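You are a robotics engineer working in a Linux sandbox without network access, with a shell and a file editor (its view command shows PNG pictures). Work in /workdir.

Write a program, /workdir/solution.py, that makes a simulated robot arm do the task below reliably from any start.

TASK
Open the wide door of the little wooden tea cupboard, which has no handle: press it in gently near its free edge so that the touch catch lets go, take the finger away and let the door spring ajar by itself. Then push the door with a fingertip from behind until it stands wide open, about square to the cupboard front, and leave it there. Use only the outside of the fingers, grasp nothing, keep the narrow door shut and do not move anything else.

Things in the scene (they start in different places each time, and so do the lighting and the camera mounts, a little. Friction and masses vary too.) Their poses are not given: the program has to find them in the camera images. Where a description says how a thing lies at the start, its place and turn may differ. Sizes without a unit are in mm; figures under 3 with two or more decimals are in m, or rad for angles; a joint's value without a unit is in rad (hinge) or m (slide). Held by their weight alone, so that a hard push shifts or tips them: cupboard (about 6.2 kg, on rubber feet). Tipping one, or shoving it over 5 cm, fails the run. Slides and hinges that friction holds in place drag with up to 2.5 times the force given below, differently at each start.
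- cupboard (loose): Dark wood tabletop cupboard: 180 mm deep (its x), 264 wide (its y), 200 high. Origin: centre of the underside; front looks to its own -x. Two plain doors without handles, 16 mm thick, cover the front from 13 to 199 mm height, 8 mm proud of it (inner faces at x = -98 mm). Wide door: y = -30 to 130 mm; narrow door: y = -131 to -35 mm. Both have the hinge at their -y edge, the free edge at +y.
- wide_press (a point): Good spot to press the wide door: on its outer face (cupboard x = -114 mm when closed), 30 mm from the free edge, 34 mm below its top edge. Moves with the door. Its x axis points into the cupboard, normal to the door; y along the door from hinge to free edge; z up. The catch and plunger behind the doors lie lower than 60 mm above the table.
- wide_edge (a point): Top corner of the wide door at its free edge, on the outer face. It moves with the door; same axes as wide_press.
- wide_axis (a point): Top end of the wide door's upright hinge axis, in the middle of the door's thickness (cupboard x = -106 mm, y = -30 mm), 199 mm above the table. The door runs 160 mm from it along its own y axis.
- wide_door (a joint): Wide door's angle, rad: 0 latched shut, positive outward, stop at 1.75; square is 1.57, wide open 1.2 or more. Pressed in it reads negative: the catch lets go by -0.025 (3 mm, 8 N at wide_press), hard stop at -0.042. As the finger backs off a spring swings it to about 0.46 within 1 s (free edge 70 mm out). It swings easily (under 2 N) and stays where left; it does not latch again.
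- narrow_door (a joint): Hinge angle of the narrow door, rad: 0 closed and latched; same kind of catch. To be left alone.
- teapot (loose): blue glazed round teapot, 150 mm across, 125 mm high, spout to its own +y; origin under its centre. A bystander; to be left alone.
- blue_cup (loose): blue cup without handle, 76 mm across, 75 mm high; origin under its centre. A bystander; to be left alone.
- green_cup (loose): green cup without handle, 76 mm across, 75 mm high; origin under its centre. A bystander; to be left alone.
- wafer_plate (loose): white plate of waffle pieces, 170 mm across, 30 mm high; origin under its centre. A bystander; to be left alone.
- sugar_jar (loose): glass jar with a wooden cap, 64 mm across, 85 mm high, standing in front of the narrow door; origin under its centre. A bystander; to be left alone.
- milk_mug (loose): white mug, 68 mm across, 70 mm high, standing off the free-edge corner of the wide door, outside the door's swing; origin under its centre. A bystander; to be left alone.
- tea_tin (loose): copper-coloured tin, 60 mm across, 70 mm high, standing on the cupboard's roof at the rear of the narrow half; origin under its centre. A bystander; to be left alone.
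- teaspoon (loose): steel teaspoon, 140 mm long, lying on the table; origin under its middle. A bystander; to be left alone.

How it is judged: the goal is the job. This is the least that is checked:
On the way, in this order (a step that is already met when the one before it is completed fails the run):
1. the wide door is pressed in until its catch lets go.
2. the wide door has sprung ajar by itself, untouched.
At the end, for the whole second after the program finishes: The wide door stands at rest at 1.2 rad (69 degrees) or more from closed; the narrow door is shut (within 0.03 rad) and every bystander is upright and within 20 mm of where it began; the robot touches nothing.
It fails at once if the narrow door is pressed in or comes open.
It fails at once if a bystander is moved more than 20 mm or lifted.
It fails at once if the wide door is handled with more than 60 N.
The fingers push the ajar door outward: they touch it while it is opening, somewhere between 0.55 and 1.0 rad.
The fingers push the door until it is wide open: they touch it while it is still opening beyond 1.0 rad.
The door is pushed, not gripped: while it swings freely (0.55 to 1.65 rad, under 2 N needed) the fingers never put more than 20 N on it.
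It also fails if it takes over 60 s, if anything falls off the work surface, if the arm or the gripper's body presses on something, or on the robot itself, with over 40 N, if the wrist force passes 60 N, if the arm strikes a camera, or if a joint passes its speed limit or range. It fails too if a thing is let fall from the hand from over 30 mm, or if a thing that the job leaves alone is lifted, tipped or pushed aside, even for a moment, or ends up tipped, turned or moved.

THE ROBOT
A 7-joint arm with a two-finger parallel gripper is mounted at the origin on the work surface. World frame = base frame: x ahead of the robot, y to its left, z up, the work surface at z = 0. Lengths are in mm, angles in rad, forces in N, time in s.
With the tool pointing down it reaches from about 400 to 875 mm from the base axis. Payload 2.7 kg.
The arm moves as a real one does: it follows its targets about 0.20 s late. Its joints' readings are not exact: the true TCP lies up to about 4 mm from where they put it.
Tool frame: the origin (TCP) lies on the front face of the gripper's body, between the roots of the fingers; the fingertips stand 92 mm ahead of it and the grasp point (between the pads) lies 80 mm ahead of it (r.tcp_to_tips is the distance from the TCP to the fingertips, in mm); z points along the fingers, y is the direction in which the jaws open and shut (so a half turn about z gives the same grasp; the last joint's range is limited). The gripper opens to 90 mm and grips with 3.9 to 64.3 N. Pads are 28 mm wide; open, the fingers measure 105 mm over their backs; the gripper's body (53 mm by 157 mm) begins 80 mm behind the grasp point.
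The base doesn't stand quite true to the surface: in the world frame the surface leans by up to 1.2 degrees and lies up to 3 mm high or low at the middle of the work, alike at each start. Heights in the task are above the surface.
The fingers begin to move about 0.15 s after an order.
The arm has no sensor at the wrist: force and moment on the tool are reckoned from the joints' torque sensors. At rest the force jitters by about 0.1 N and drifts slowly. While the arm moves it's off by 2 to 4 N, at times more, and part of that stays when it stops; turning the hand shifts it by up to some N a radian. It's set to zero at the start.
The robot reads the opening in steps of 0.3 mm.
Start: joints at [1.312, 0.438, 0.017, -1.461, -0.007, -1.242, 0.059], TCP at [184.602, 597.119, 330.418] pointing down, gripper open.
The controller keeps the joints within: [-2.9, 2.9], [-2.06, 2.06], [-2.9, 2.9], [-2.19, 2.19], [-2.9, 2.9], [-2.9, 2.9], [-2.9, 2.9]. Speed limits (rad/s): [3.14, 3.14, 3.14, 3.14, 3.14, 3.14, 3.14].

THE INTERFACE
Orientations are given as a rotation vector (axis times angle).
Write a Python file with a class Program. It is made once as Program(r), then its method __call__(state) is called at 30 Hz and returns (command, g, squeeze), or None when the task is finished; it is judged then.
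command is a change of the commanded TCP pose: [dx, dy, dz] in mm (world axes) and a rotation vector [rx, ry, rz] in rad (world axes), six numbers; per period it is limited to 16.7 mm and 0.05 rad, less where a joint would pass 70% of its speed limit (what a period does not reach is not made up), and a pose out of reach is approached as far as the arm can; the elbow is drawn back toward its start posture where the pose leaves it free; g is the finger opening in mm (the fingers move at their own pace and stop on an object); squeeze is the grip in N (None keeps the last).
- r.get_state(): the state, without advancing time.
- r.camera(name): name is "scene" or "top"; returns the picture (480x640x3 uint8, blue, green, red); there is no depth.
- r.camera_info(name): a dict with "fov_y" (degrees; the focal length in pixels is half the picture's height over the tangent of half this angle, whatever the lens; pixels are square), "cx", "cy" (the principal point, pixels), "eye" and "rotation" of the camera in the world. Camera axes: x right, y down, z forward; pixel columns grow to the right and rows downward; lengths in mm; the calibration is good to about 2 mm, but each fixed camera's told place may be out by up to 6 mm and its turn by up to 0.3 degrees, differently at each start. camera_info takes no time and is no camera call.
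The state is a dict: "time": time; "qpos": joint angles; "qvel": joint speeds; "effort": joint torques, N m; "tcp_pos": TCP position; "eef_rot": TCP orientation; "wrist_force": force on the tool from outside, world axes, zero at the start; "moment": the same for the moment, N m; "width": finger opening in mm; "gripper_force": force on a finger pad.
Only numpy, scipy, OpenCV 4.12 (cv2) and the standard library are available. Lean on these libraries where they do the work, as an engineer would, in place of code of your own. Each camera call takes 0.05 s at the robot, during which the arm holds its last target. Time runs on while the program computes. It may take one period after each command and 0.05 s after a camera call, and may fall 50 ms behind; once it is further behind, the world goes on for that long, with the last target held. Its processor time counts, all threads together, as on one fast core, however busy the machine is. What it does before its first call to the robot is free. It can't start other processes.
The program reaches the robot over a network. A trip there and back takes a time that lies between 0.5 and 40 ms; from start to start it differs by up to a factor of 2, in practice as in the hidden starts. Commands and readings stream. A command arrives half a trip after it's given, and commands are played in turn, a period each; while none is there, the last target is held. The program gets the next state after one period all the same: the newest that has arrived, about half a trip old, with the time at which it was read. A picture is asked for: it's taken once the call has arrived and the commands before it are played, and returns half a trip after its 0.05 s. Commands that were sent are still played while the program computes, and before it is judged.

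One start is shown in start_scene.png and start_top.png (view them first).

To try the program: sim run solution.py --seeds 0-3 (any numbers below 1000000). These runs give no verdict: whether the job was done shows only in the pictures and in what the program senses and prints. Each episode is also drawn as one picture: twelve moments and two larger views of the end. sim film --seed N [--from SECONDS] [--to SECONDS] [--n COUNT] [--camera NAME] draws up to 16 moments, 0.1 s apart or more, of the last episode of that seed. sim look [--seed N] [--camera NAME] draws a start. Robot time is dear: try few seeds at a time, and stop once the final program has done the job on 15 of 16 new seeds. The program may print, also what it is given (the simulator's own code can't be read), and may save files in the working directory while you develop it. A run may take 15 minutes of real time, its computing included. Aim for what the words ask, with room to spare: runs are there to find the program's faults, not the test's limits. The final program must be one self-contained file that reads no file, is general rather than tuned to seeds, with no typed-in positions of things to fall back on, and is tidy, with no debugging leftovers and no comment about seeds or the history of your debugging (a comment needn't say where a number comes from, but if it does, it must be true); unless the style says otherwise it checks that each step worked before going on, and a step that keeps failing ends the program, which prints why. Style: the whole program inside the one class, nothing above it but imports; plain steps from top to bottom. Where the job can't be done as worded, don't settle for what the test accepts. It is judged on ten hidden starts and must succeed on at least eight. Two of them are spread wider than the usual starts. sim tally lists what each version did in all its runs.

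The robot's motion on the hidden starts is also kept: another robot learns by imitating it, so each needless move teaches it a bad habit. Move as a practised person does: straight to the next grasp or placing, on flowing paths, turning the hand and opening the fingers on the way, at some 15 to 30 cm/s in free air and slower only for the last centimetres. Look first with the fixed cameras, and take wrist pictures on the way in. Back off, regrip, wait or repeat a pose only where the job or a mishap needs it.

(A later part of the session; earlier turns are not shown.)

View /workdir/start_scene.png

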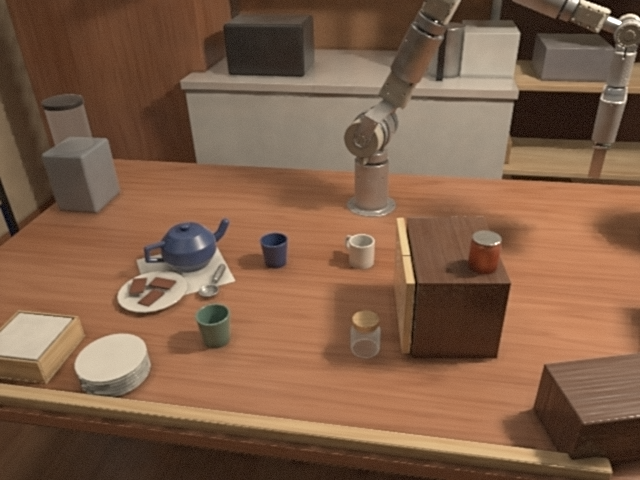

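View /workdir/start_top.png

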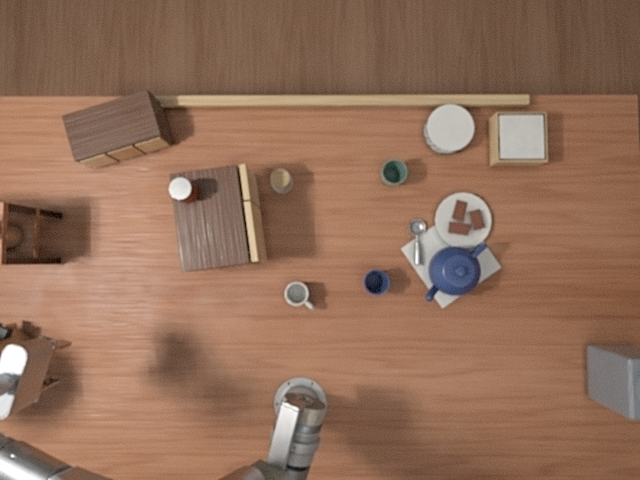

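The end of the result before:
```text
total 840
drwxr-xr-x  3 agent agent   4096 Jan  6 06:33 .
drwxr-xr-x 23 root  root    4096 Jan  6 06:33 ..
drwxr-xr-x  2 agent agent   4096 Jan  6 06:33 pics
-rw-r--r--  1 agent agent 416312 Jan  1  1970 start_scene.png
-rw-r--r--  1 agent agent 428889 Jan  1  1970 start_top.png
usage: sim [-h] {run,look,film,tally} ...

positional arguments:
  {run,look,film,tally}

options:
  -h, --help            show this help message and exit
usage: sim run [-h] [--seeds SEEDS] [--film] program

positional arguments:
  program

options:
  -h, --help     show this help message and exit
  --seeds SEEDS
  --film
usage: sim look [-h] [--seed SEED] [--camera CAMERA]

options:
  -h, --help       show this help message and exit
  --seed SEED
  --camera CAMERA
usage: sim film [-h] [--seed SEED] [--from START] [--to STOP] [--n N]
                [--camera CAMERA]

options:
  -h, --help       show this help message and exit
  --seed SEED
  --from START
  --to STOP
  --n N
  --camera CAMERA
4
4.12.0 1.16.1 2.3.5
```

```bash
cd /workdir; for s in 0 1 2 3 4 5 6 7; do sim look --seed $s --camera top; sim look --seed $s --camera scene; done; ls pics
```

```text
picture: /workdir/pics/look_1.png
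picture: /workdir/pics/look_2.png
picture: /workdir/pics/look_3.png
picture: /workdir/pics/look_4.png
picture: /workdir/pics/look_5.png
picture: /workdir/pics/look_6.png
picture: /workdir/pics/look_7.png
picture: /workdir/pics/look_8.png
picture: /workdir/pics/look_9.png
picture: /workdir/pics/look_10.png
picture: /workdir/pics/look_11.png
picture: /workdir/pics/look_12.png
picture: /workdir/pics/look_13.png
picture: /workdir/pics/look_14.png
picture: /workdir/pics/look_15.png
picture: /workdir/pics/look_16.png
look_1.png
look_10.png
look_11.png
look_12.png
look_13.png
look_14.png
look_15.png
look_16.png
look_2.png
look_3.png
look_4.png
look_5.png
look_6.png
look_7.png
look_8.png
look_9.png
```

```bash
cd /workdir; python3 -c "
import cv2,numpy as np
for n,o in(('top',1),('scene',2)):
  I=[cv2.imread(f'pics/look_{o+2*i}.png') for i in range(8)];print(I[0].shape)
  I.append(cv2.imread(f'start_{n}.png'))
  cv2.imwrite(f'/tmp/m_{n}.png',np.vstack([np.hstack(I[i*3:i*3+3]) for i in range(3)]))
"
```

View /tmp/m_top.png

View /tmp/m_scene.png

```text
(480, 640, 3)
(480, 640, 3)
```

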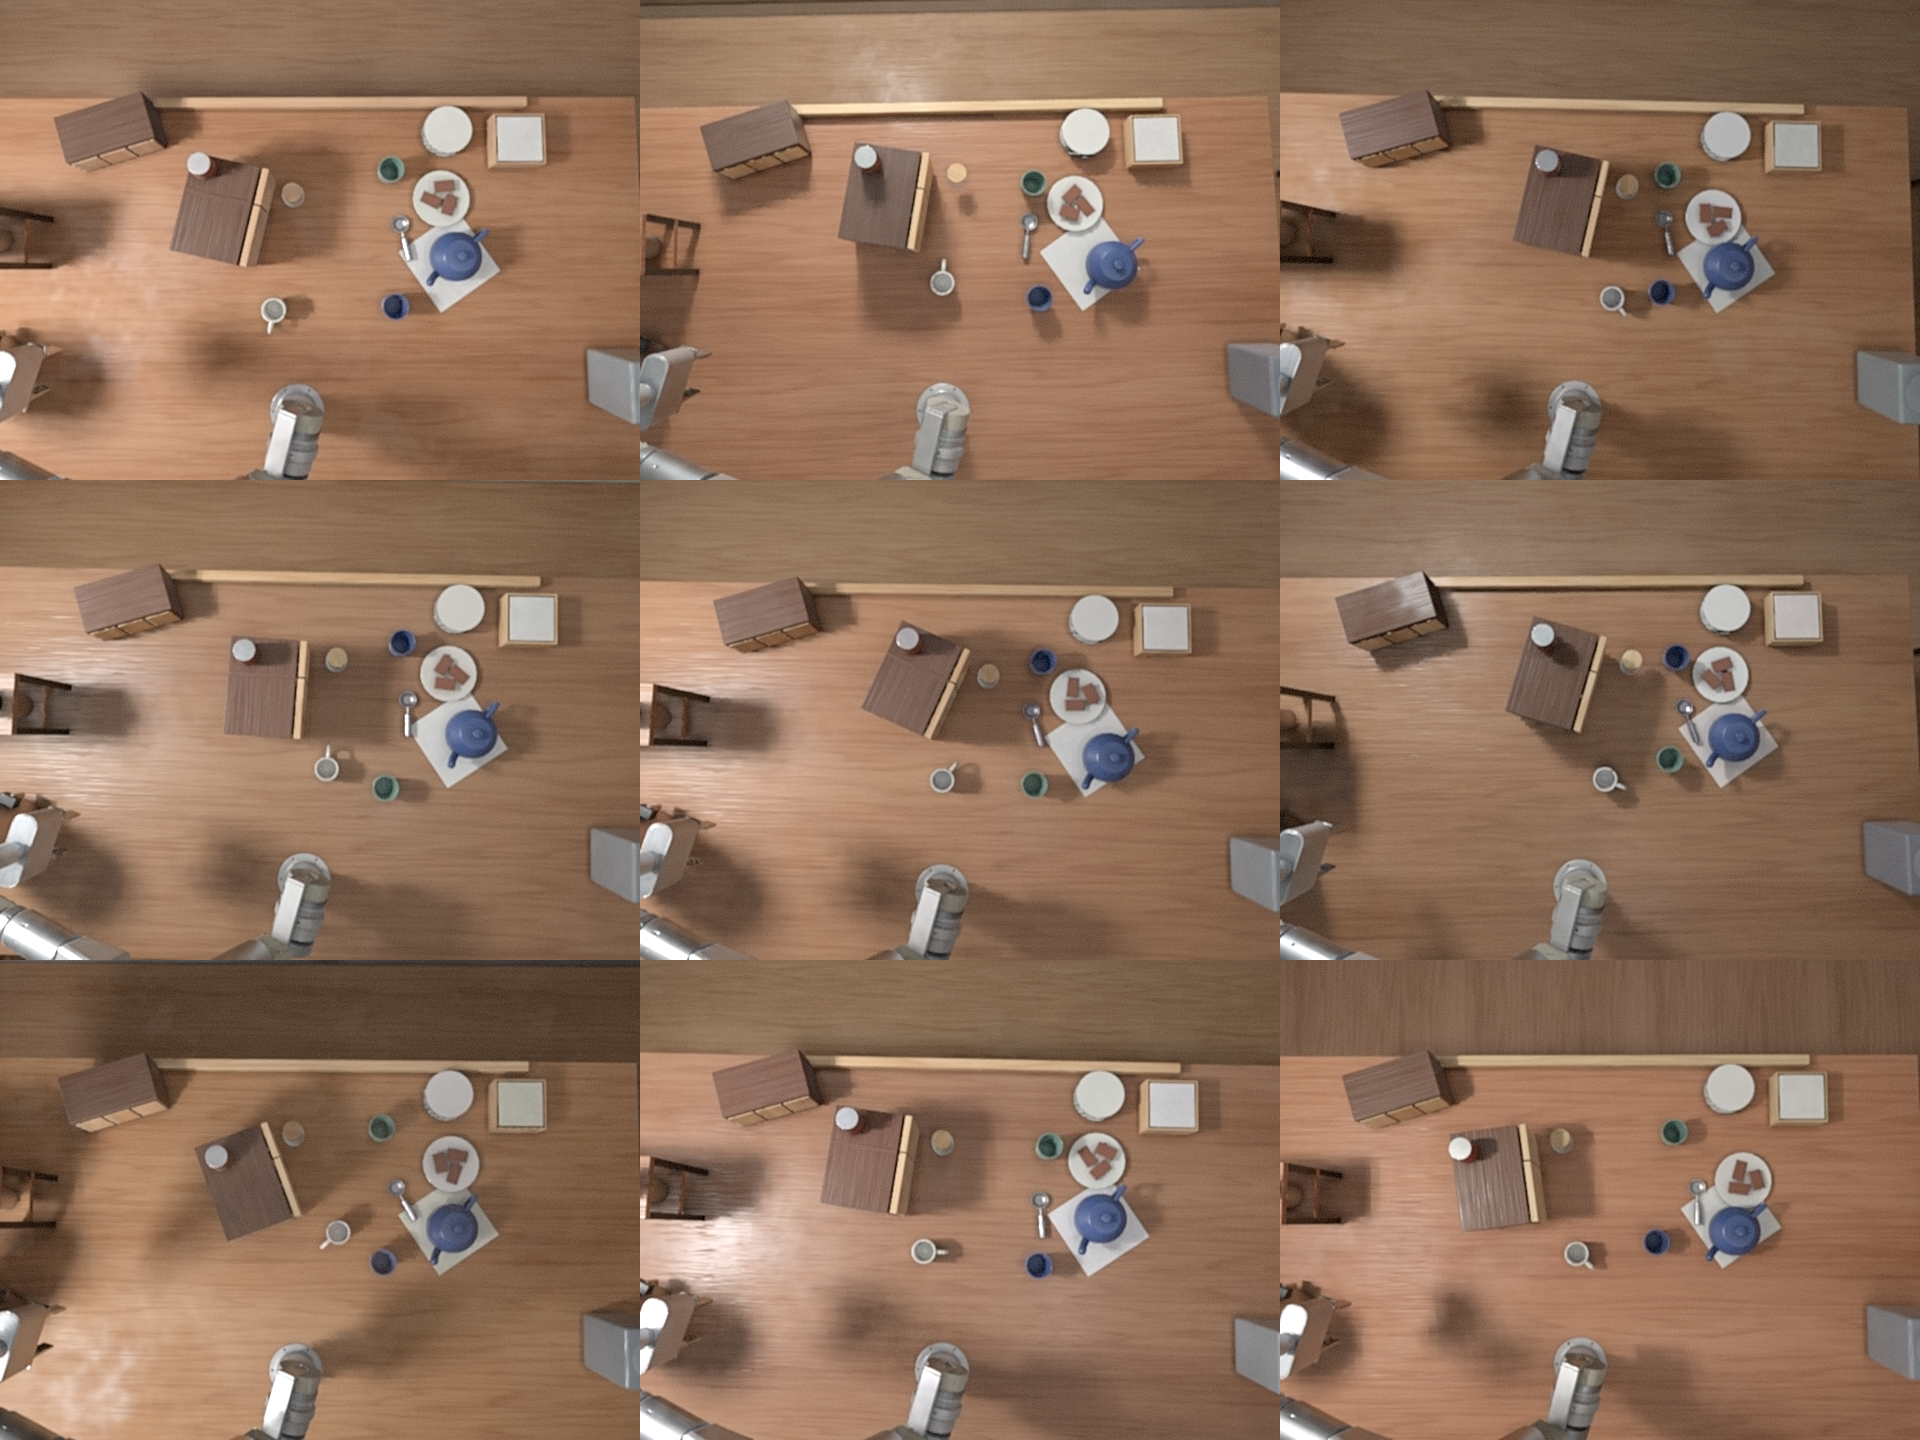

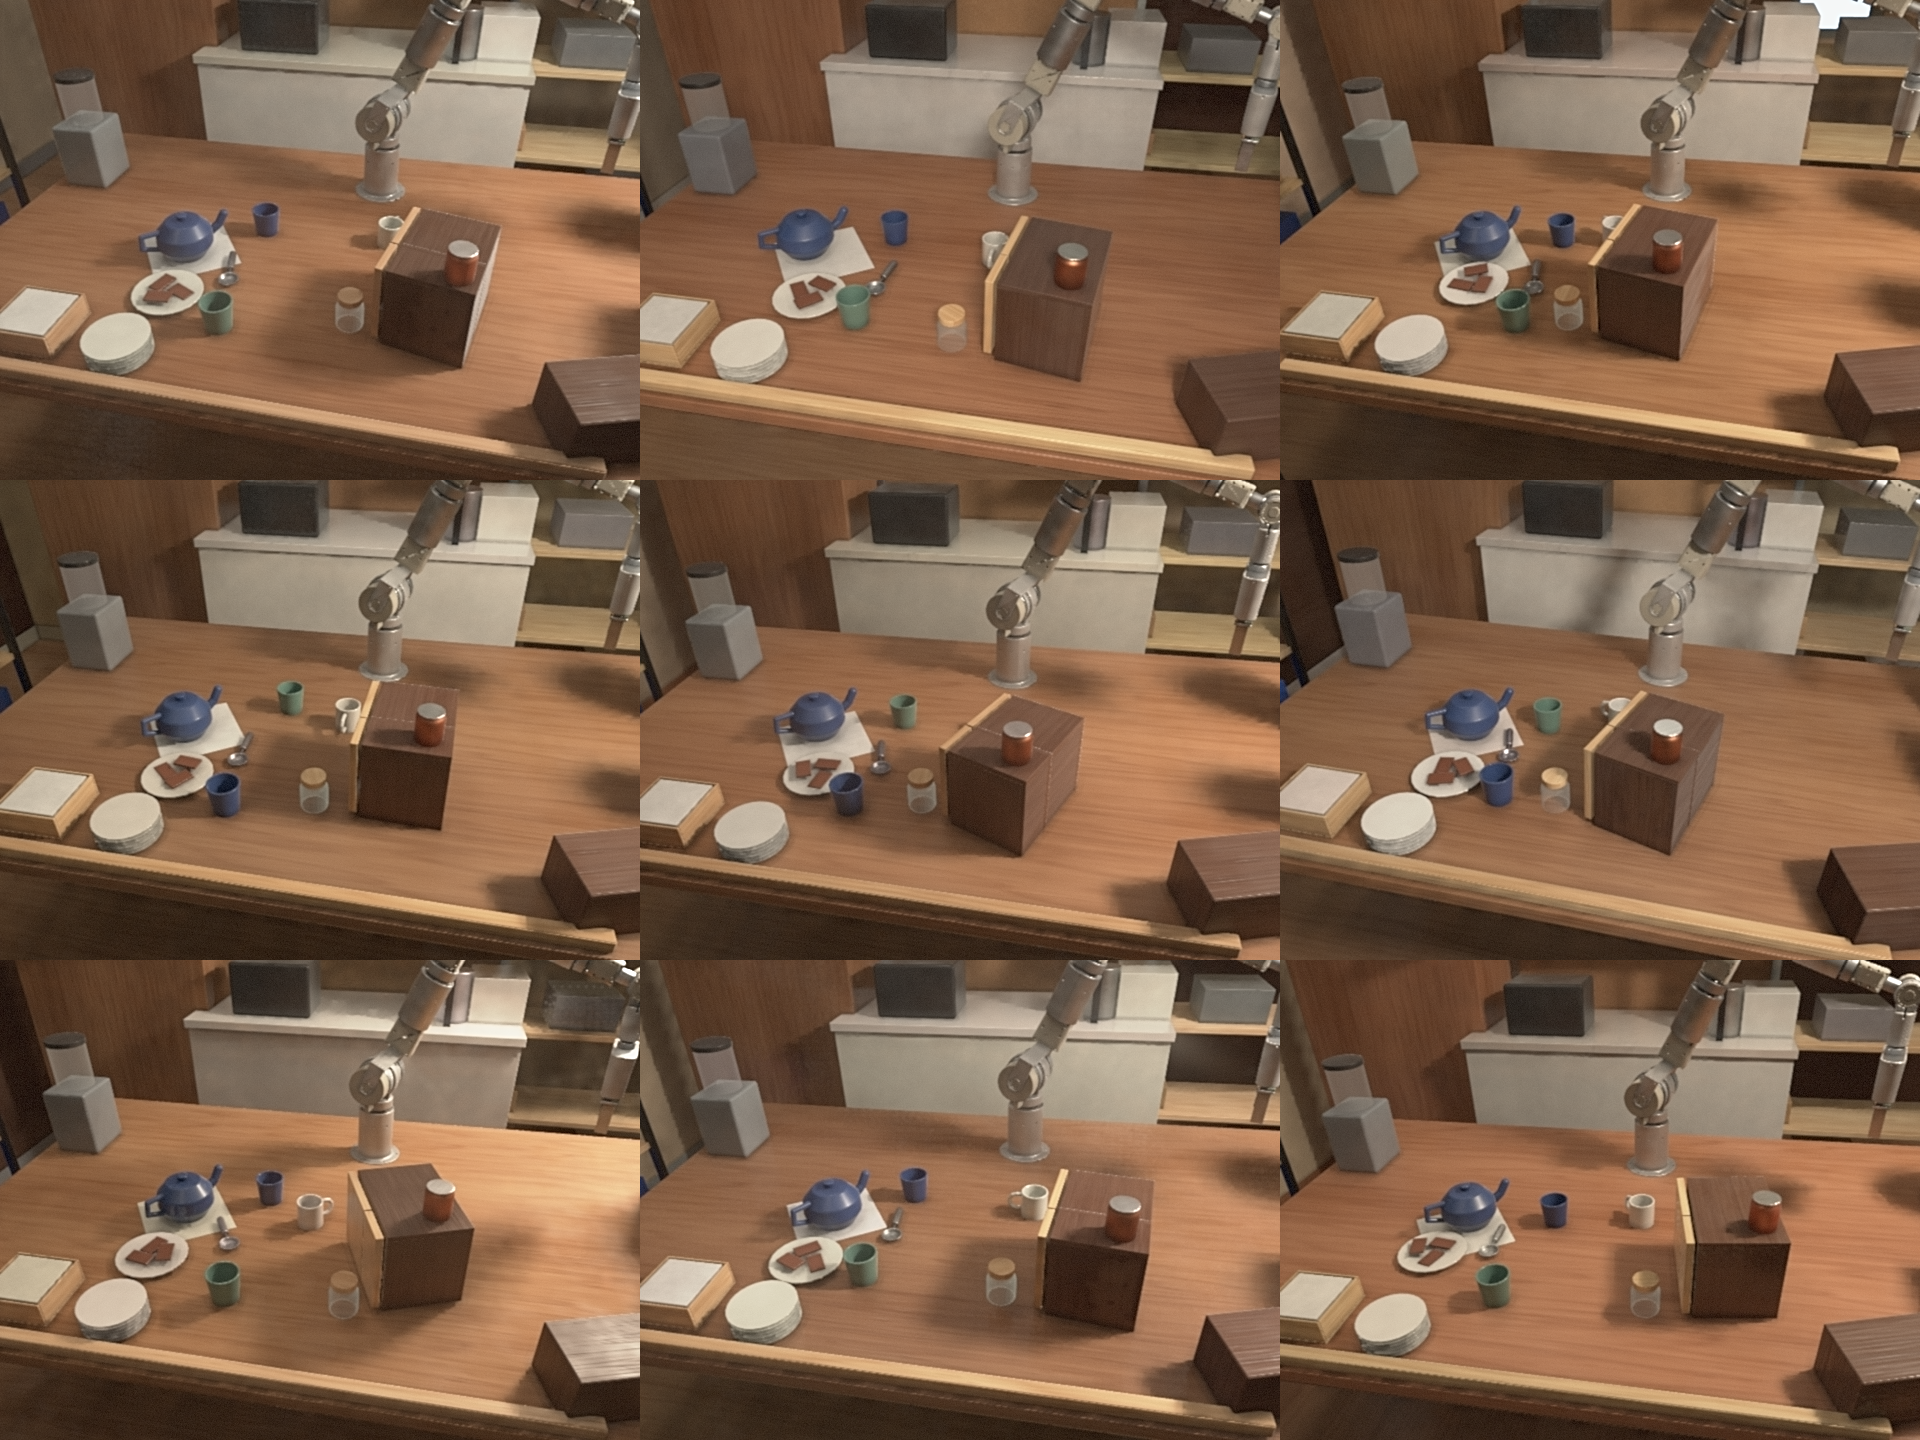

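```bash
cd /workdir; mkdir -p data; cat > grab.py <<'E'
import pickle, os, time
import numpy as np
class Program:
    def __init__(s,r):
        s.r=r
    def __call__(s,st):
        r=s.r
        d={n:(r.camera(n),r.camera_info(n)) for n in('top','scene')}
        d['st']=st
        k=int(np.sum(d['top'][0].astype(np.int64)))
        pickle.dump(d,open(f'data/g{time.time_ns()}_{k}.pkl','wb'))
        print(st,r.tcp_to_tips,[d[n][1] for n in('top','scene')],[a for a in dir(r) if a[0]!='_'])
        return None
E
time sim run grab.py --seeds 0-1; ls data pics
```

```text
seed 0: ran (1.41 s)
  peaks (forces smoothed over 0.04 s; joint_speed as a share of its limit): {'wrist_N': 0.02, 'joint_speed': 0.0}
  printed:
    {'time': 0.0, 'qpos': array([ 1.31211539,  0.43928216,  0.01657086, -1.46225402, -0.00726744,
           -1.2418048 ,  0.05850398]), 'qvel': array([-0.00262894, -0.00099181, -0.00233364, -0.00022057,  0.00134542,
            0.00346592,  0.00029806]), 'effort': array([-4.60078917e-01, -2.83158719e+01, -1.15719743e+00,  1.14361393e+01,
           -5.72992578e-01,  1.80019456e-03,  4.96356363e-02]), 'tcp_pos': array([184.46305846, 596.88782937, 329.50836762]), 'eef_rot': array([ 2.52754243e+00,  1.86418560e+00, -2.21055983e-03]), 'wrist_force': array([0., 0., 0.]), 'moment': array([-0.00183341, -0.00118592, -0.00275774]), 'gripper_force': 0.0, 'width': 89.701} 91.89999999999999 [{'fov_y': 55.50901012973549, 'cx': 322.5712351623265, 'cy': 235.21374471916988, 'eye': array([ 446.69933638,  -62.0715041 , 1384.48430866]), 'rotation': array([-2.19002531,  2.20543869, -0.07183922])}, {'fov_y': 47.0307940735619, 'cx': 330.07478767043665, 'cy': 242.6572459812196, 'eye': array([1573.00064171,  154.83875174,  853.15502993]), 'rotation': array([-1.47956765, -1.80845138,  0.96981898])}] ['MotionError', 'camera', 'camera_info', 'get_state', 'tcp_to_tips']
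seed 1: ran (1.41 s)
  peaks (forces smoothed over 0.04 s; joint_speed as a share of its limit): {'wrist_N': 0.02, 'joint_speed': 0.0}
  printed:
    {'time': 0.0, 'qpos': array([ 1.31211787,  0.43928443,  0.0165674 , -1.46225649, -0.00726673,
           -1.24179823,  0.05849907]), 'qvel': array([-2.24576940e-03, -1.86803886e-05,  2.66563247e-03,  2.04627670e-03,
            1.67433944e-03,  1.47694053e-03,  1.04877274e-03]), 'effort': array([-4.52830132e-01, -2.82619341e+01, -1.13126754e+00,  1.15003463e+01,
           -5.24945434e-01,  2.25161042e-02,  4.87911148e-02]), 'tcp_pos': array([184.46331619, 596.88832361, 329.50604548]), 'eef_rot': array([ 2.52753912e+00,  1.86419104e+00, -2.20763304e-03]), 'wrist_force': array([0., 0., 0.]), 'moment': array([ 0.00272136, -0.00622635,  0.00184213]), 'gripper_force': 0.0, 'width': 89.701} 91.89999999999999 [{'fov_y': 55.50901012973549, 'cx': 322.5712351623265, 'cy': 235.21374471916988, 'eye': array([ 429.49550071,  -51.34101803, 1405.71218084]), 'rotation': array([-2.16924191,  2.21298655, -0.07725352])}, {'fov_y': 47.0307940735619, 'cx': 330.07478767043665, 'cy': 242.6572459812196, 'eye': array([1575.24650322,  133.13880518,  814.9054727 ]), 'rotation': array([-1.48896218, -1.77223408,  0.96926727])}] ['MotionError', 'camera', 'camera_info', 'get_state', 'tcp_to_tips']
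2 run
data:
g1799217252633286025_115393681.pkl
g1799217252803318995_115108481.pkl

pics:
look_1.png
look_10.png
look_11.png
look_12.png
look_13.png
look_14.png
look_15.png
look_16.png
look_2.png
look_3.png
look_4.png
look_5.png
look_6.png
look_7.png
look_8.png
look_9.png

real	0m2.719s
user	0m0.020s
sys	0m0.013s
```

```bash
cd /workdir; sed -i '/print(st/d' grab.py; rm data/*; for s in $(seq 0 23); do sim run grab.py --seeds $s >/dev/null; mv data/g*.pkl data/s$s.pkl; done; python3 -c "
import cv2,numpy as np,pickle
for n in('top','scene'):
  I=[pickle.load(open(f'data/s{i}.pkl','rb'))[n][0] for i in range(8,24)]
  I=[i[80:340,130:470] if n=='top' else i[150:410,230:570] for i in I]
  cv2.imwrite(f'/tmp/m_{n}.png',cv2.resize(np.vstack([np.hstack(I[i*4:i*4+4]) for i in range(4)]),None,fx=1.4,fy=1.4,interpolation=cv2.INTER_CUBIC))
d=pickle.load(open('data/s0.pkl','rb'))
cv2.imwrite('/tmp/z.png',np.hstack([cv2.resize(d['top'][0][130:310,150:330],None,fx=5,fy=5,interpolation=cv2.INTER_CUBIC),cv2.resize(d['scene'][0][195:375,340:520],None,fx=5,fy=5,interpolation=cv2.INTER_CUBIC)]))
"
```

View /tmp/m_top.png

View /tmp/z.png

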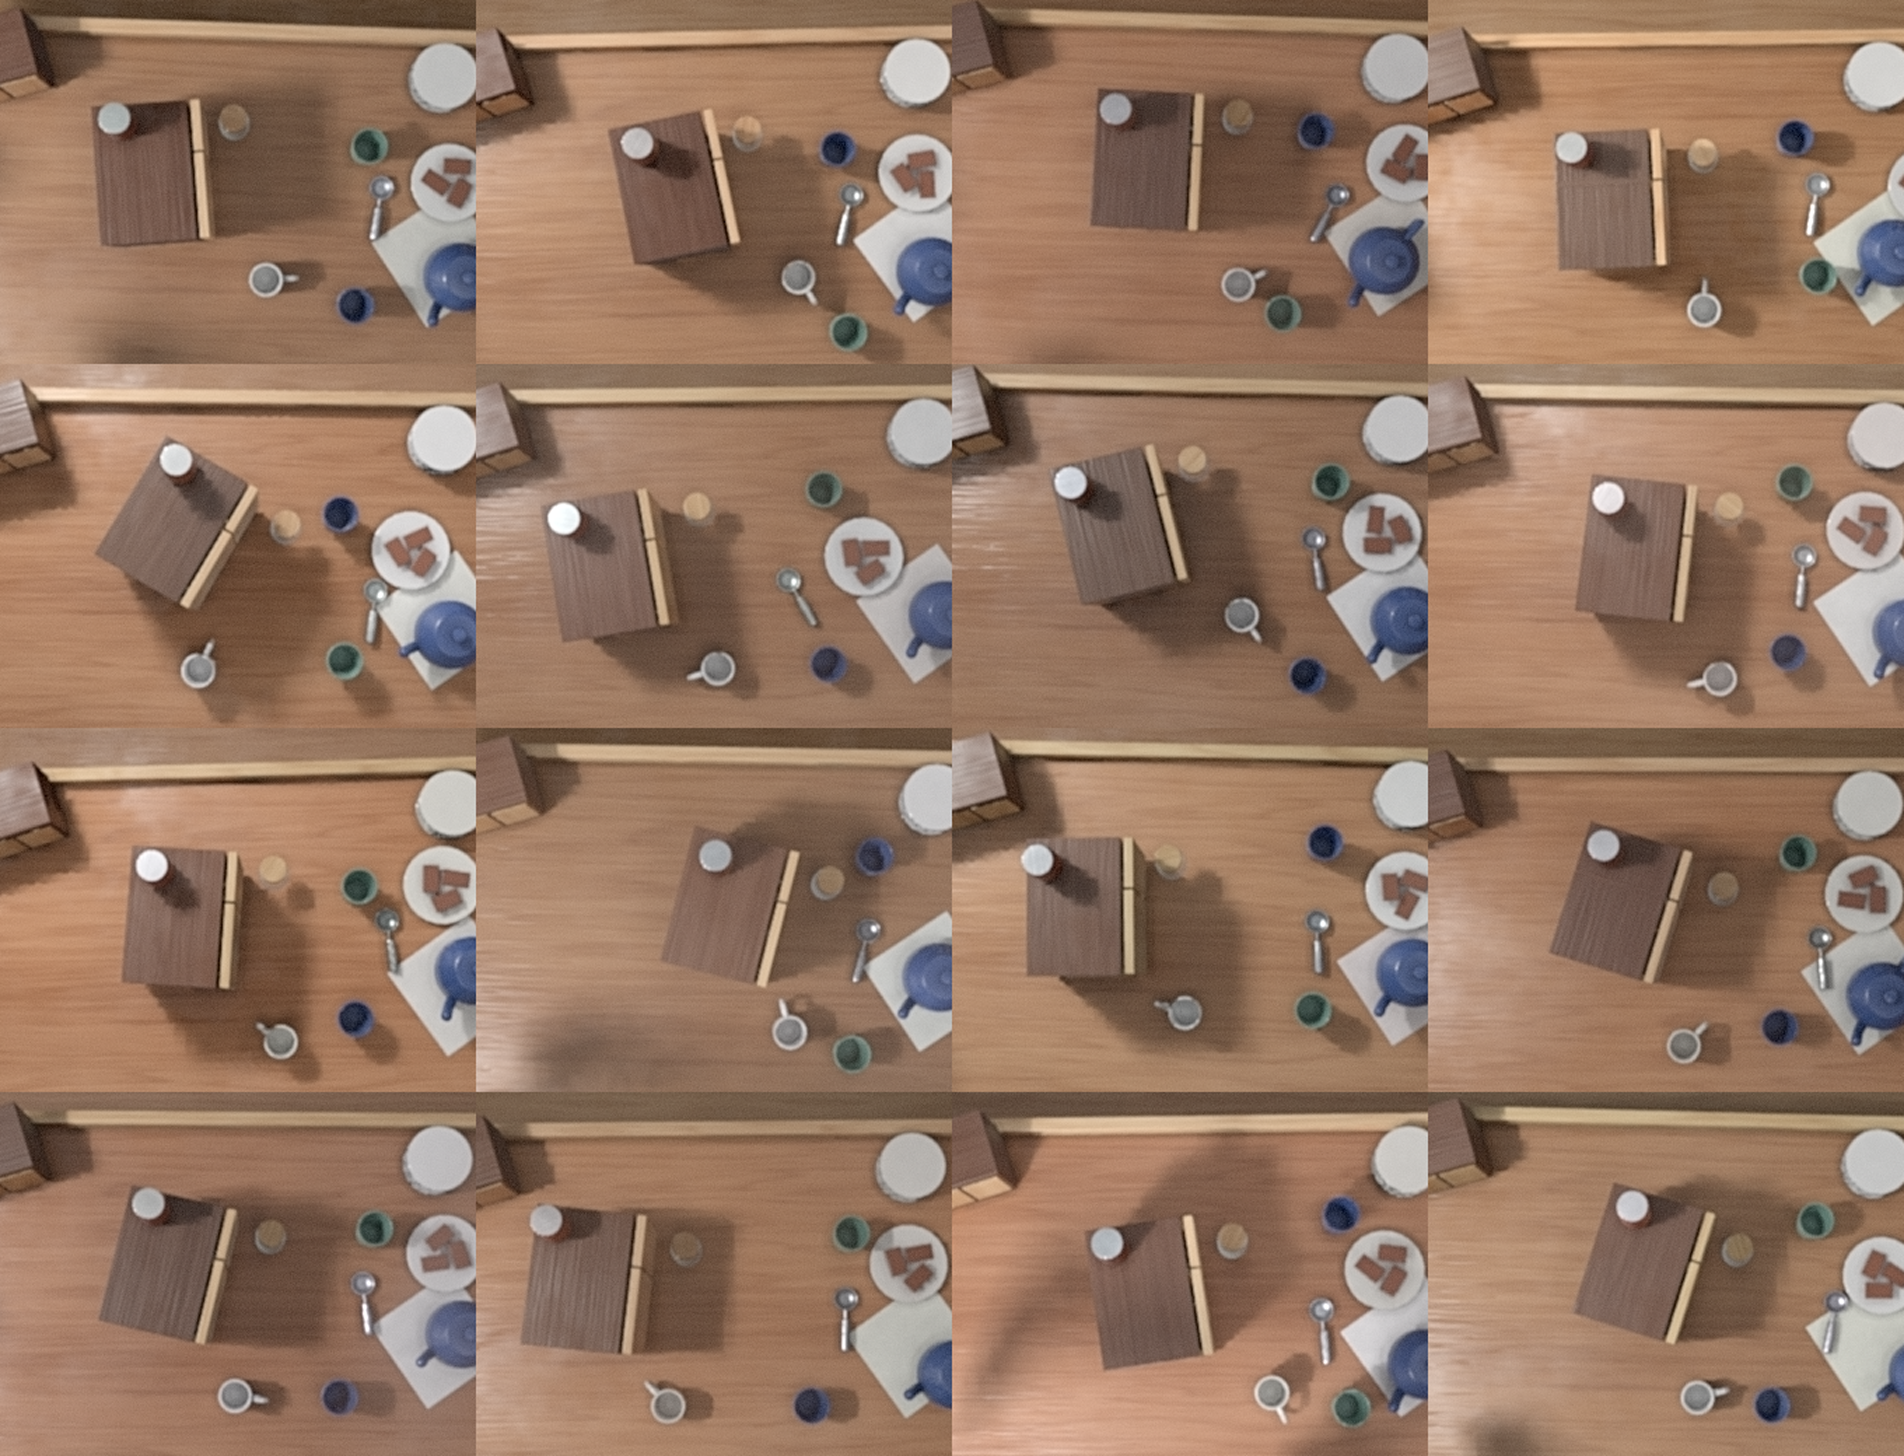

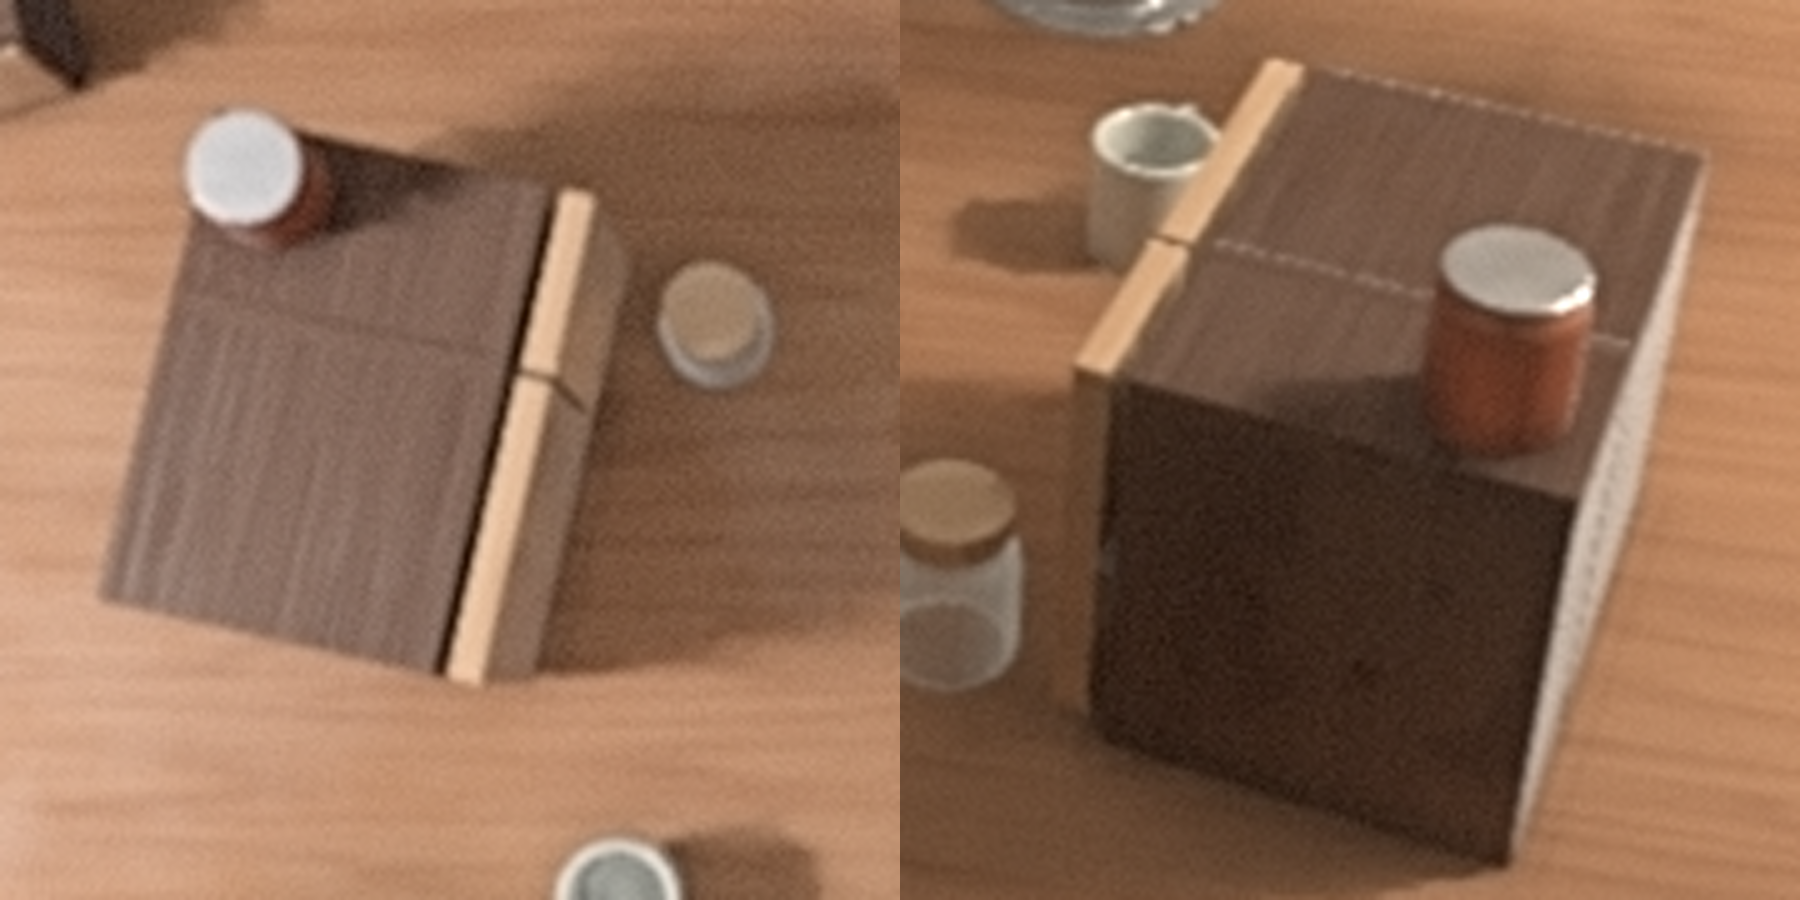

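```bash
cd /workdir; cat > vis.py <<'E'
import cv2,numpy as np,pickle,time
from scipy.spatial.transform import Rotation as R
from scipy.optimize import minimize
from scipy.ndimage import map_coordinates
def proj(info,P):
    c=(P-info['eye'])@R.from_rotvec(info['rotation']).as_matrix()
    f=240/np.tan(np.radians(info['fov_y'])/2)
    return c[...,:2]/c[...,2:]*f+[info['cx'],info['cy']]
def sample(view,xy):
    img,info=view
    uv=proj(info,np.concatenate([xy,np.full(xy.shape[:-1]+(1,),199.)],-1))
    return map_coordinates(img,[uv[...,1],uv[...,0]],order=1,mode='nearest')
def rot(a): return np.array([[np.cos(a),-np.sin(a)],[np.sin(a),np.cos(a)]])
def grid(xs,ys): return np.stack(np.meshgrid(xs,ys,indexing='ij'),-1).astype(float)
def feat(img): return np.log(cv2.GaussianBlur(img[...,1].astype(np.float32),(0,0),.7)+10)
def find(views):
    st=5.
    G=grid(np.arange(100,1100,st),np.arange(-650,650,st))
    maps=[sample(v,G).astype(np.float32) for v in views]
    T=grid(np.arange(-30,31)*st,np.arange(-30,31)*st)
    best=[]
    for yaw in np.radians(np.arange(0,360,4)):
        L=T@rot(yaw); x,y=L[...,0],abs(L[...,1])
        strip=(abs(x)<8)&(y<130); roof=(x>10)&(x<70)&(y<130); rim=(abs(x)<25)&(y<148)&~((abs(x)<10)&(y<133))&~roof
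        K=(strip/strip.sum()-.5*roof/roof.sum()-.5*rim/rim.sum()).astype(np.float32)
        S=np.minimum(*[cv2.dilate(cv2.filter2D(m,-1,K),np.ones((k,k))) for m,k in zip(maps,(1,5))])
        i=np.unravel_index(S.argmax(),S.shape); best.append((S[i],*G[i],yaw))
    return np.array(best)
def refine(view,p):
    ins=[];out=[]
    for y0,y1 in((-131,-35),(-30,130)):
        ys=np.arange(y0+4,y1-2,4.)
        for s in(-1,1):
            ins.append(grid([s*5],ys)[0]);out.append(grid([s*11],ys)[0])
    xs=np.linspace(-4,4,15)
    for yi,yo in((-128,-134),(127,133),(-38.5,-32.5),(-26.5,-32.5)):
        ins.append(grid(xs,[yi])[:,0]);out.append(grid(xs,[yo])[:,0])
    P=np.array([np.vstack(ins),np.vstack(out)])
    def cost(q):
        v=sample(view,P@rot(q[2]/100).T+q[:2]); return -np.mean(np.tanh(2*(v[0]-v[1])))
    q=np.array([p[0],p[1],p[2]*100])
    r=minimize(cost,q,method='Nelder-Mead',options=dict(initial_simplex=q+np.vstack([np.zeros(3),4*np.eye(3)]),xatol=.1,fatol=1e-3))
    return r.x*[1,1,.01],-r.fun
if __name__=='__main__':
  out=[]
  for s in range(24):
    d=pickle.load(open(f'data/s{s}.pkl','rb'))
    V=[(feat(d[n][0]),d[n][1]) for n in('top','scene')]
    t=time.process_time();b=find(V);k=b[b[:,0].argmax()]
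    far=(np.hypot(*(b[:,1:3]-k[1:3]).T)>60)
    flip=(np.cos(b[:,3]-k[3])<0)
    p,c=refine(V[0],k[1:]);p2,c2=refine(V[1],p)
    pr=p[:2]+rot(p[2])@[-8,100]
    print(s,'%.2f %.2f %.2f'%(k[0],b[far,0].max(initial=0),b[flip,0].max()),p[:2].round(1),round(np.degrees(p[2]),1),'%.2f %.2f'%(c,c2),((p2-p)*[1,1,57.3]).round(1),'press r',np.hypot(*pr).round(),round(time.process_time()-t,2))
    G=grid(np.arange(-220,220,1.5),np.arange(-200,220,1.5))@rot(p[2]).T+p[:2]
    im=np.stack([sample((d['top'][0][...,c],d['top'][1]),G) for c in range(3)],-1).copy()
    for y0,y1 in((-131,-35),(-30,130)): cv2.rectangle(im,(int((y0+200)/1.5),int(212/1.5)),(int((y1+200)/1.5),int(228/1.5)),(255,0,0),1)
    out.append(im)
  cv2.imwrite('/tmp/z.png',np.vstack([np.hstack(out[i*6:i*6+6]) for i in range(4)]))
E
python3 vis.py
```

View /tmp/z.png

```text
0 0.49 0.22 0.46 [562.3 105.2] 76.7 0.72 0.36 [ 2.2 -5.4  0.5] press r 479.0 0.4
1 0.55 0.29 0.50 [604.1  57.9] 80.0 0.68 0.51 [16.6 -8.2  0.2] press r 509.0 0.39
2 0.60 0.29 0.53 [587.7 -49.4] 78.2 0.74 0.56 [-1.3  5.4  0.4] press r 490.0 0.38
3 0.52 0.35 0.48 [561.9  12.9] 87.3 0.71 0.53 [4.3 4.2 0.4] press r 462.0 0.39
4 0.43 0.22 0.36 [559.7  -7.5] 66.4 0.51 0.43 [ 8.7 -6.6  1.5] press r 466.0 0.38
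5 0.56 0.34 0.52 [586.3 -36.4] 73.2 0.73 0.48 [-0.1 -3.8  0.3] press r 488.0 0.38
6 0.54 0.26 0.48 [584.4  35.9] 111.0 0.68 0.66 [ 7.3  1.6 -0.5] press r 494.0 0.38
7 0.56 0.26 0.56 [573.1 115.3] 262.9 0.55 0.53 [2.6 5.5 0.3] press r 682.0 0.38
8 0.67 0.30 0.61 [599.4  56. ] 95.7 0.74 0.67 [12.1  3.7  0.2] press r 502.0 0.38
9 0.67 0.30 0.66 [600.3 -21. ] 100.6 0.71 0.59 [-5.6  1.3 -0.2] press r 506.0 0.37
10 0.46 0.28 0.41 [596.1 -24. ] 88.6 0.74 0.55 [5.2 6.8 0.3] press r 497.0 0.36
11 0.56 0.26 0.55 [548.6  22.9] 92.5 0.70 0.59 [ 5.3 -4.   0.2] press r 449.0 0.36
12 0.55 0.24 0.53 [578.2  27.4] 60.0 0.71 0.38 [-1.6  6.9  0.2] press r 493.0 0.36
13 0.60 0.19 0.50 [560.5 115.2] 279.2 0.63 0.61 [ 0.4 -1.  -0.4] press r 672.0 0.36
14 0.60 0.23 0.57 [620.2  39.8] 285.7 0.66 0.63 [ 7.7 -1.8 -0.6] press r 718.0 0.37
15 0.54 0.23 0.51 [553.7 -23.4] 85.0 0.69 0.55 [ 5.8  0.4 -0.3] press r 454.0 0.37
16 0.54 0.30 0.52 [571.   19.2] 85.3 0.76 0.45 [-3.6 13.5  0.1] press r 471.0 0.37
17 0.56 0.21 0.56 [ 549.2 -102.5] 76.8 0.72 0.55 [12.3 -6.3  0.5] press r 458.0 0.36
18 0.54 0.22 0.53 [564.5 127.8] 92.3 0.76 0.56 [12.6  4.3 -0.4] press r 479.0 0.37
19 0.49 0.24 0.43 [561.5 -10.1] 73.2 0.50 0.51 [ 5.3 -8.7  0.2] press r 464.0 0.36
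20 0.59 0.29 0.52 [563.   20.8] 76.6 0.74 0.59 [3.8 3.7 0.1] press r 465.0 0.36
21 0.49 0.21 0.47 [577.6 133.4] 262.9 0.64 0.49 [-5.6 -6.4  0.2] press r 690.0 0.36
22 0.47 0.21 0.40 [538.5 -12.9] 98.0 0.52 0.45 [ 9.8  8.8 -0. ] press r 442.0 0.35
23 0.50 0.20 0.46 [543.1 -48.1] 73.5 0.53 0.47 [11.4  5.3  0.5] press r 446.0 0.35
```

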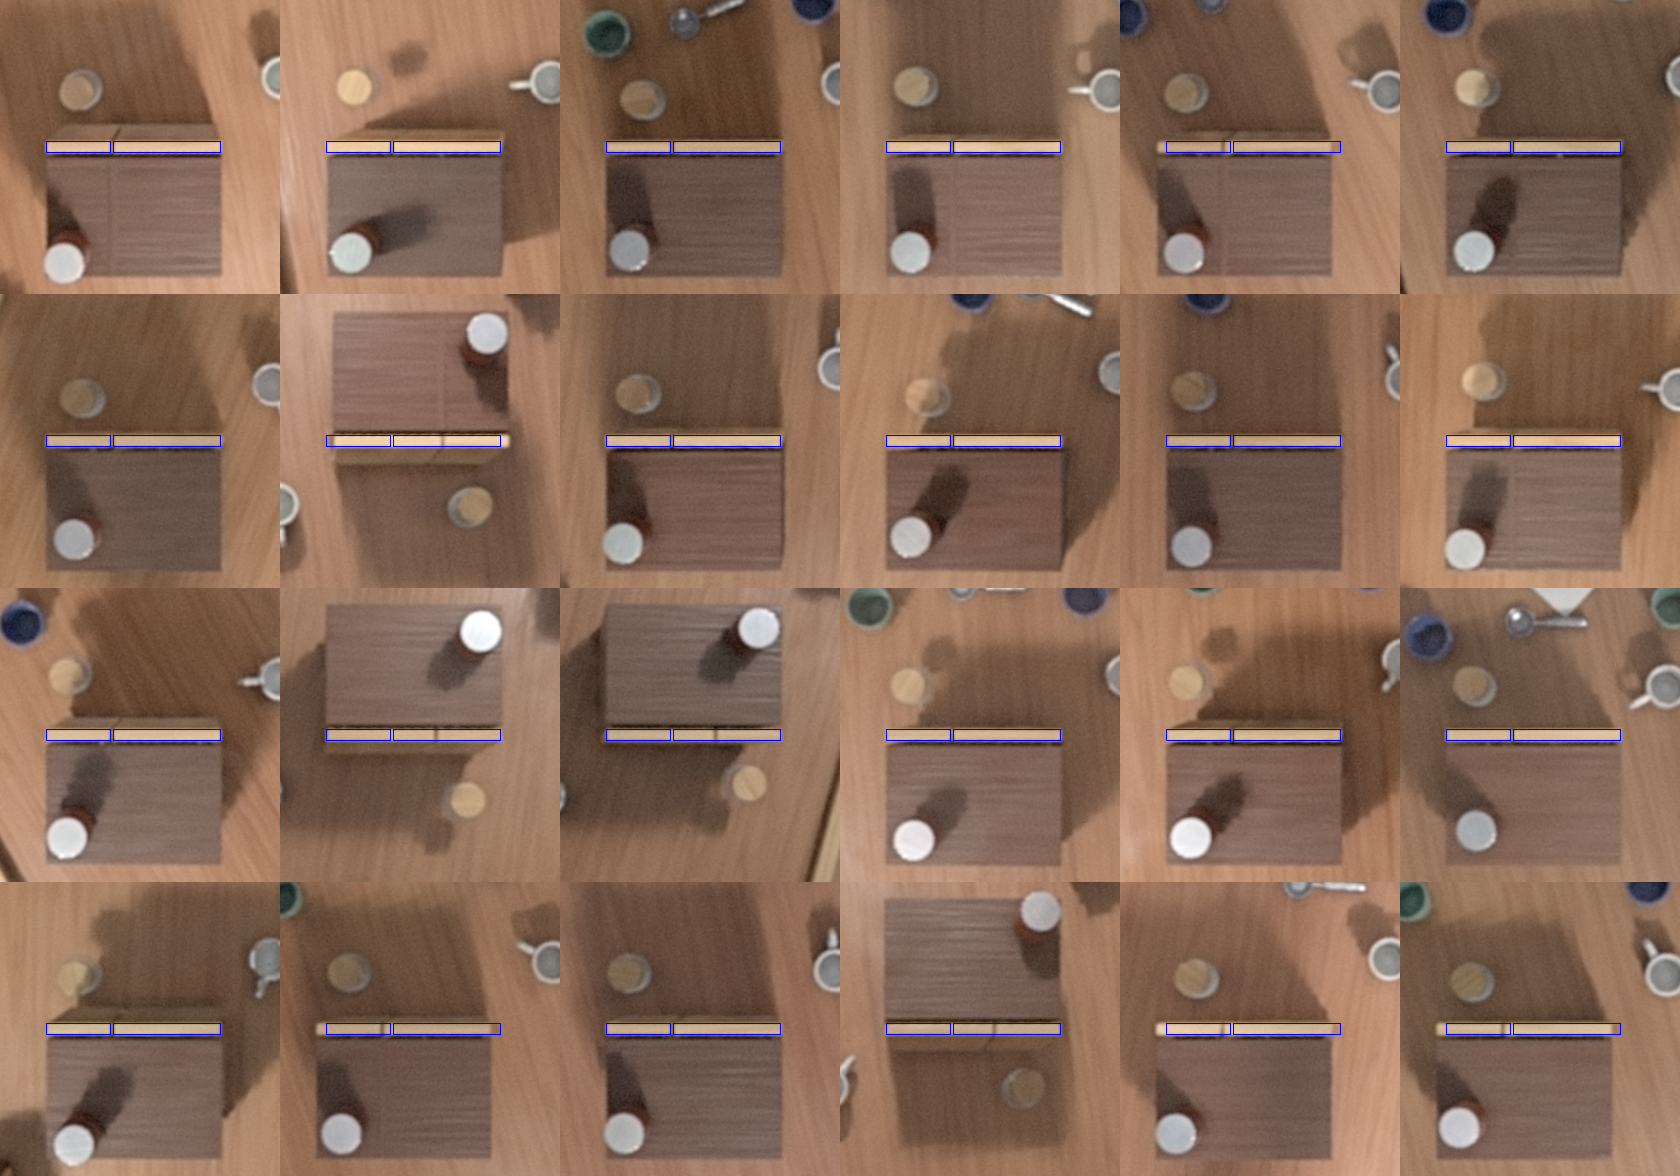

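```bash
cd /workdir; cat > probe.py <<'E'
import pickle
import numpy as np
from scipy.spatial.transform import Rotation as R
class Program:
    def __init__(s,r):
        s.r=r; s.g=s.run(); s.log=[]
    def __call__(s,st):
        s.st=st
        return next(s.g,None)
    def go(s,p,q,T):
        p0,q0=s.p,s.q; n=int(T*30); rv=(q*q0.inv()).as_rotvec()
        for i in range(1,n+1):
            u=i/n;u=u**3*(10-15*u+6*u*u)
            pn=p0+(np.array(p)-p0)*u;qn=R.from_rotvec(rv*u)*q0
            c=np.r_[pn-s.p,(qn*s.q.inv()).as_rotvec()];s.p,s.q=pn,qn
            s.log.append((s.st,pn))
            yield c,0,None
    def run(s):
        s.p=s.st['tcp_pos'];s.q=R.from_rotvec(s.st['eef_rot'])
        q=R.from_rotvec([np.pi,0,0])
        yield from s.go([560,250,400],q,2)
        yield from s.go([850,0,400],q,2)
        yield from s.go(s.p,q,.6)
        pickle.dump((s.log,s.r.camera('scene'),s.r.camera_info('scene')),open('data/probe.pkl','wb'))
E
sim run probe.py --seeds 3; python3 -c "
import pickle,cv2,numpy as np
np.set_printoptions(precision=1,suppress=True,linewidth=200)
L,im,info=pickle.load(open('data/probe.pkl','rb'))
for s,p in L[::4]: print(round(s['time'],3),p,s['tcp_pos'],s['wrist_force'],s['width'])
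from vis import proj
uv=proj(info,L[-1][0]['tcp_pos']+np.array([[0,0,0],[0,0,-92],[0,10,-92]]));print(uv)
u,v=uv[0].astype(int)
cv2.imwrite('/tmp/z.png',cv2.resize(im[max(v-70,0):v+90,u-80:u+80],None,fx=6,fy=6,interpolation=cv2.INTER_CUBIC))
"
```

View /tmp/z.png

```text
seed 3: ran (5.95 s)
  peaks (forces smoothed over 0.04 s; joint_speed as a share of its limit): {'wrist_N': 1.01, 'joint_speed': 0.35}
seed 3 drawn, picture: /workdir/pics/film_27_3.png
1 run
0.0 [184.5 596.9 329.5] [184.5 596.9 329.5] [0. 0. 0.] 89.701
0.133 [186.4 595.1 329.9] [184.5 596.9 329.5] [-0.2 -0.1 -0. ] 89.701
0.267 [194.5 587.7 331.4] [184.5 596.9 329.5] [-0.2  0.1 -0.1] 80.487
0.4 [211.3 572.1 334.5] [186.7 595.  329.8] [-1.2  0.4 -1.3] 64.76899999999999
0.533 [237.7 547.7 339.5] [199.  583.2 332.1] [-1.4 -0.2 -1.4] 48.779999999999994
0.667 [272.8 515.3 346.1] [220.8 563.7 336.8] [-0.9  1.  -3. ] 32.791
0.8 [314.6 476.7 353.9] [251.3 536.6 343. ] [-0.6  0.2 -1.4] 16.801999999999996
0.933 [360.5 434.3 362.6] [289.4 503.6 350.2] [-1.2  0.5 -2.1] 2.4389999999999996
1.067 [407.2 391.1 371.3] [332.5 464.3 358.3] [-1.9 -0.4 -2. ] 0.5419999999999999
1.2 [451.4 350.3 379.6] [376.6 419.8 364. ] [-2.1 -0.8 -3.4] 0.5419999999999999
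1.333 [490.2 314.5 386.9] [421.1 376.7 375.4] [-1.4 -1.  -1.4] 0.5419999999999999
1.467 [521.1 285.9 392.7] [462.6 337.3 385.1] [-0.5 -0.8 -1.2] 0.5419999999999999
1.6 [542.8 265.9 396.8] [498.  303.6 391.9] [-0.  -3.1 -1.9] 0.5419999999999999
1.733 [555.  254.6 399.1] [525.5 277.3 397.2] [ 0.6 -2.6 -0.7] 0.5419999999999999
1.867 [559.6 250.4 399.9] [544.1 258.9 400.8] [-0.1 -1.1 -2.4] 0.5419999999999999
2.0 [560. 250. 400.] [555.2 247.7 402.9] [-0.4 -2.6 -1.4] 0.5419999999999999
2.133 [561.5 248.7 400. ] [558.5 248.7 401.9] [-1.5 -3.8 -2.3] 0.5419999999999999
2.267 [567.7 243.3 400. ] [559.8 249.7 401.1] [-1.9 -2.  -1. ] 0.5419999999999999
2.4 [580.7 232.1 400. ] [563.6 247.2 401. ] [-1.3 -2.7 -2. ] 0.5419999999999999
2.533 [601.1 214.6 400. ] [572.7 239.7 401. ] [-2.  -0.6 -1.4] 0.5419999999999999
2.667 [628.2 191.2 400. ] [588.5 226.2 401. ] [-2.2 -0.6 -3.4] 0.5419999999999999
2.8 [660.5 163.3 400. ] [611.  207.1 401.1] [-2.3 -2.3 -1.2] 0.5419999999999999
2.933 [695.9 132.8 400. ] [639.5 182.7 401.2] [-1.1 -0.5 -1.8] 0.5419999999999999
3.067 [732.  101.7 400. ] [672.6 154.4 401.2] [-1.8 -0.6 -1.4] 0.5419999999999999
3.2 [766.2  72.3 400. ] [708.  124.1 401.3] [ 0.1 -0.4 -0.6] 0.5419999999999999
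3.333 [796.1  46.5 400. ] [743.2  93.6 401.3] [-0.2 -1.1 -1.6] 0.5419999999999999
3.467 [820.   25.9 400. ] [775.9  65.3 401.2] [ 0.1 -0.8 -2.1] 0.5419999999999999
3.6 [836.7  11.5 400. ] [803.8  41.  401. ] [-0.4 -1.2 -2.1] 0.5419999999999999
3.733 [846.2   3.3 400. ] [825.3  22.1 400.8] [-0.2  0.  -1. ] 0.5419999999999999
3.867 [849.7   0.3 400. ] [839.8   9.2 400.4] [-1.  -1.5 -2.2] 0.5419999999999999
4.0 [850.   0. 400.] [847.4   2.2 399.8] [ 0.6 -1.1 -1.6] 0.5419999999999999
4.133 [850.   0. 400.] [850.   -0.4 399.4] [-1.7 -1.9 -0.6] 0.5419999999999999
4.267 [850.   0. 400.] [850.1  -0.4 400.4] [-0.7 -1.1 -1.4] 0.5419999999999999
4.4 [850.   0. 400.] [850.2   0.2 400.3] [-2.2 -2.5 -1. ] 0.5419999999999999
4.533 [850.   0. 400.] [850.5   0.4 399.9] [-2.5 -2.9 -0.6] 0.5419999999999999
[[333.4 214. ]
 [333.8 261.5]
 [339.7 262.1]]
```

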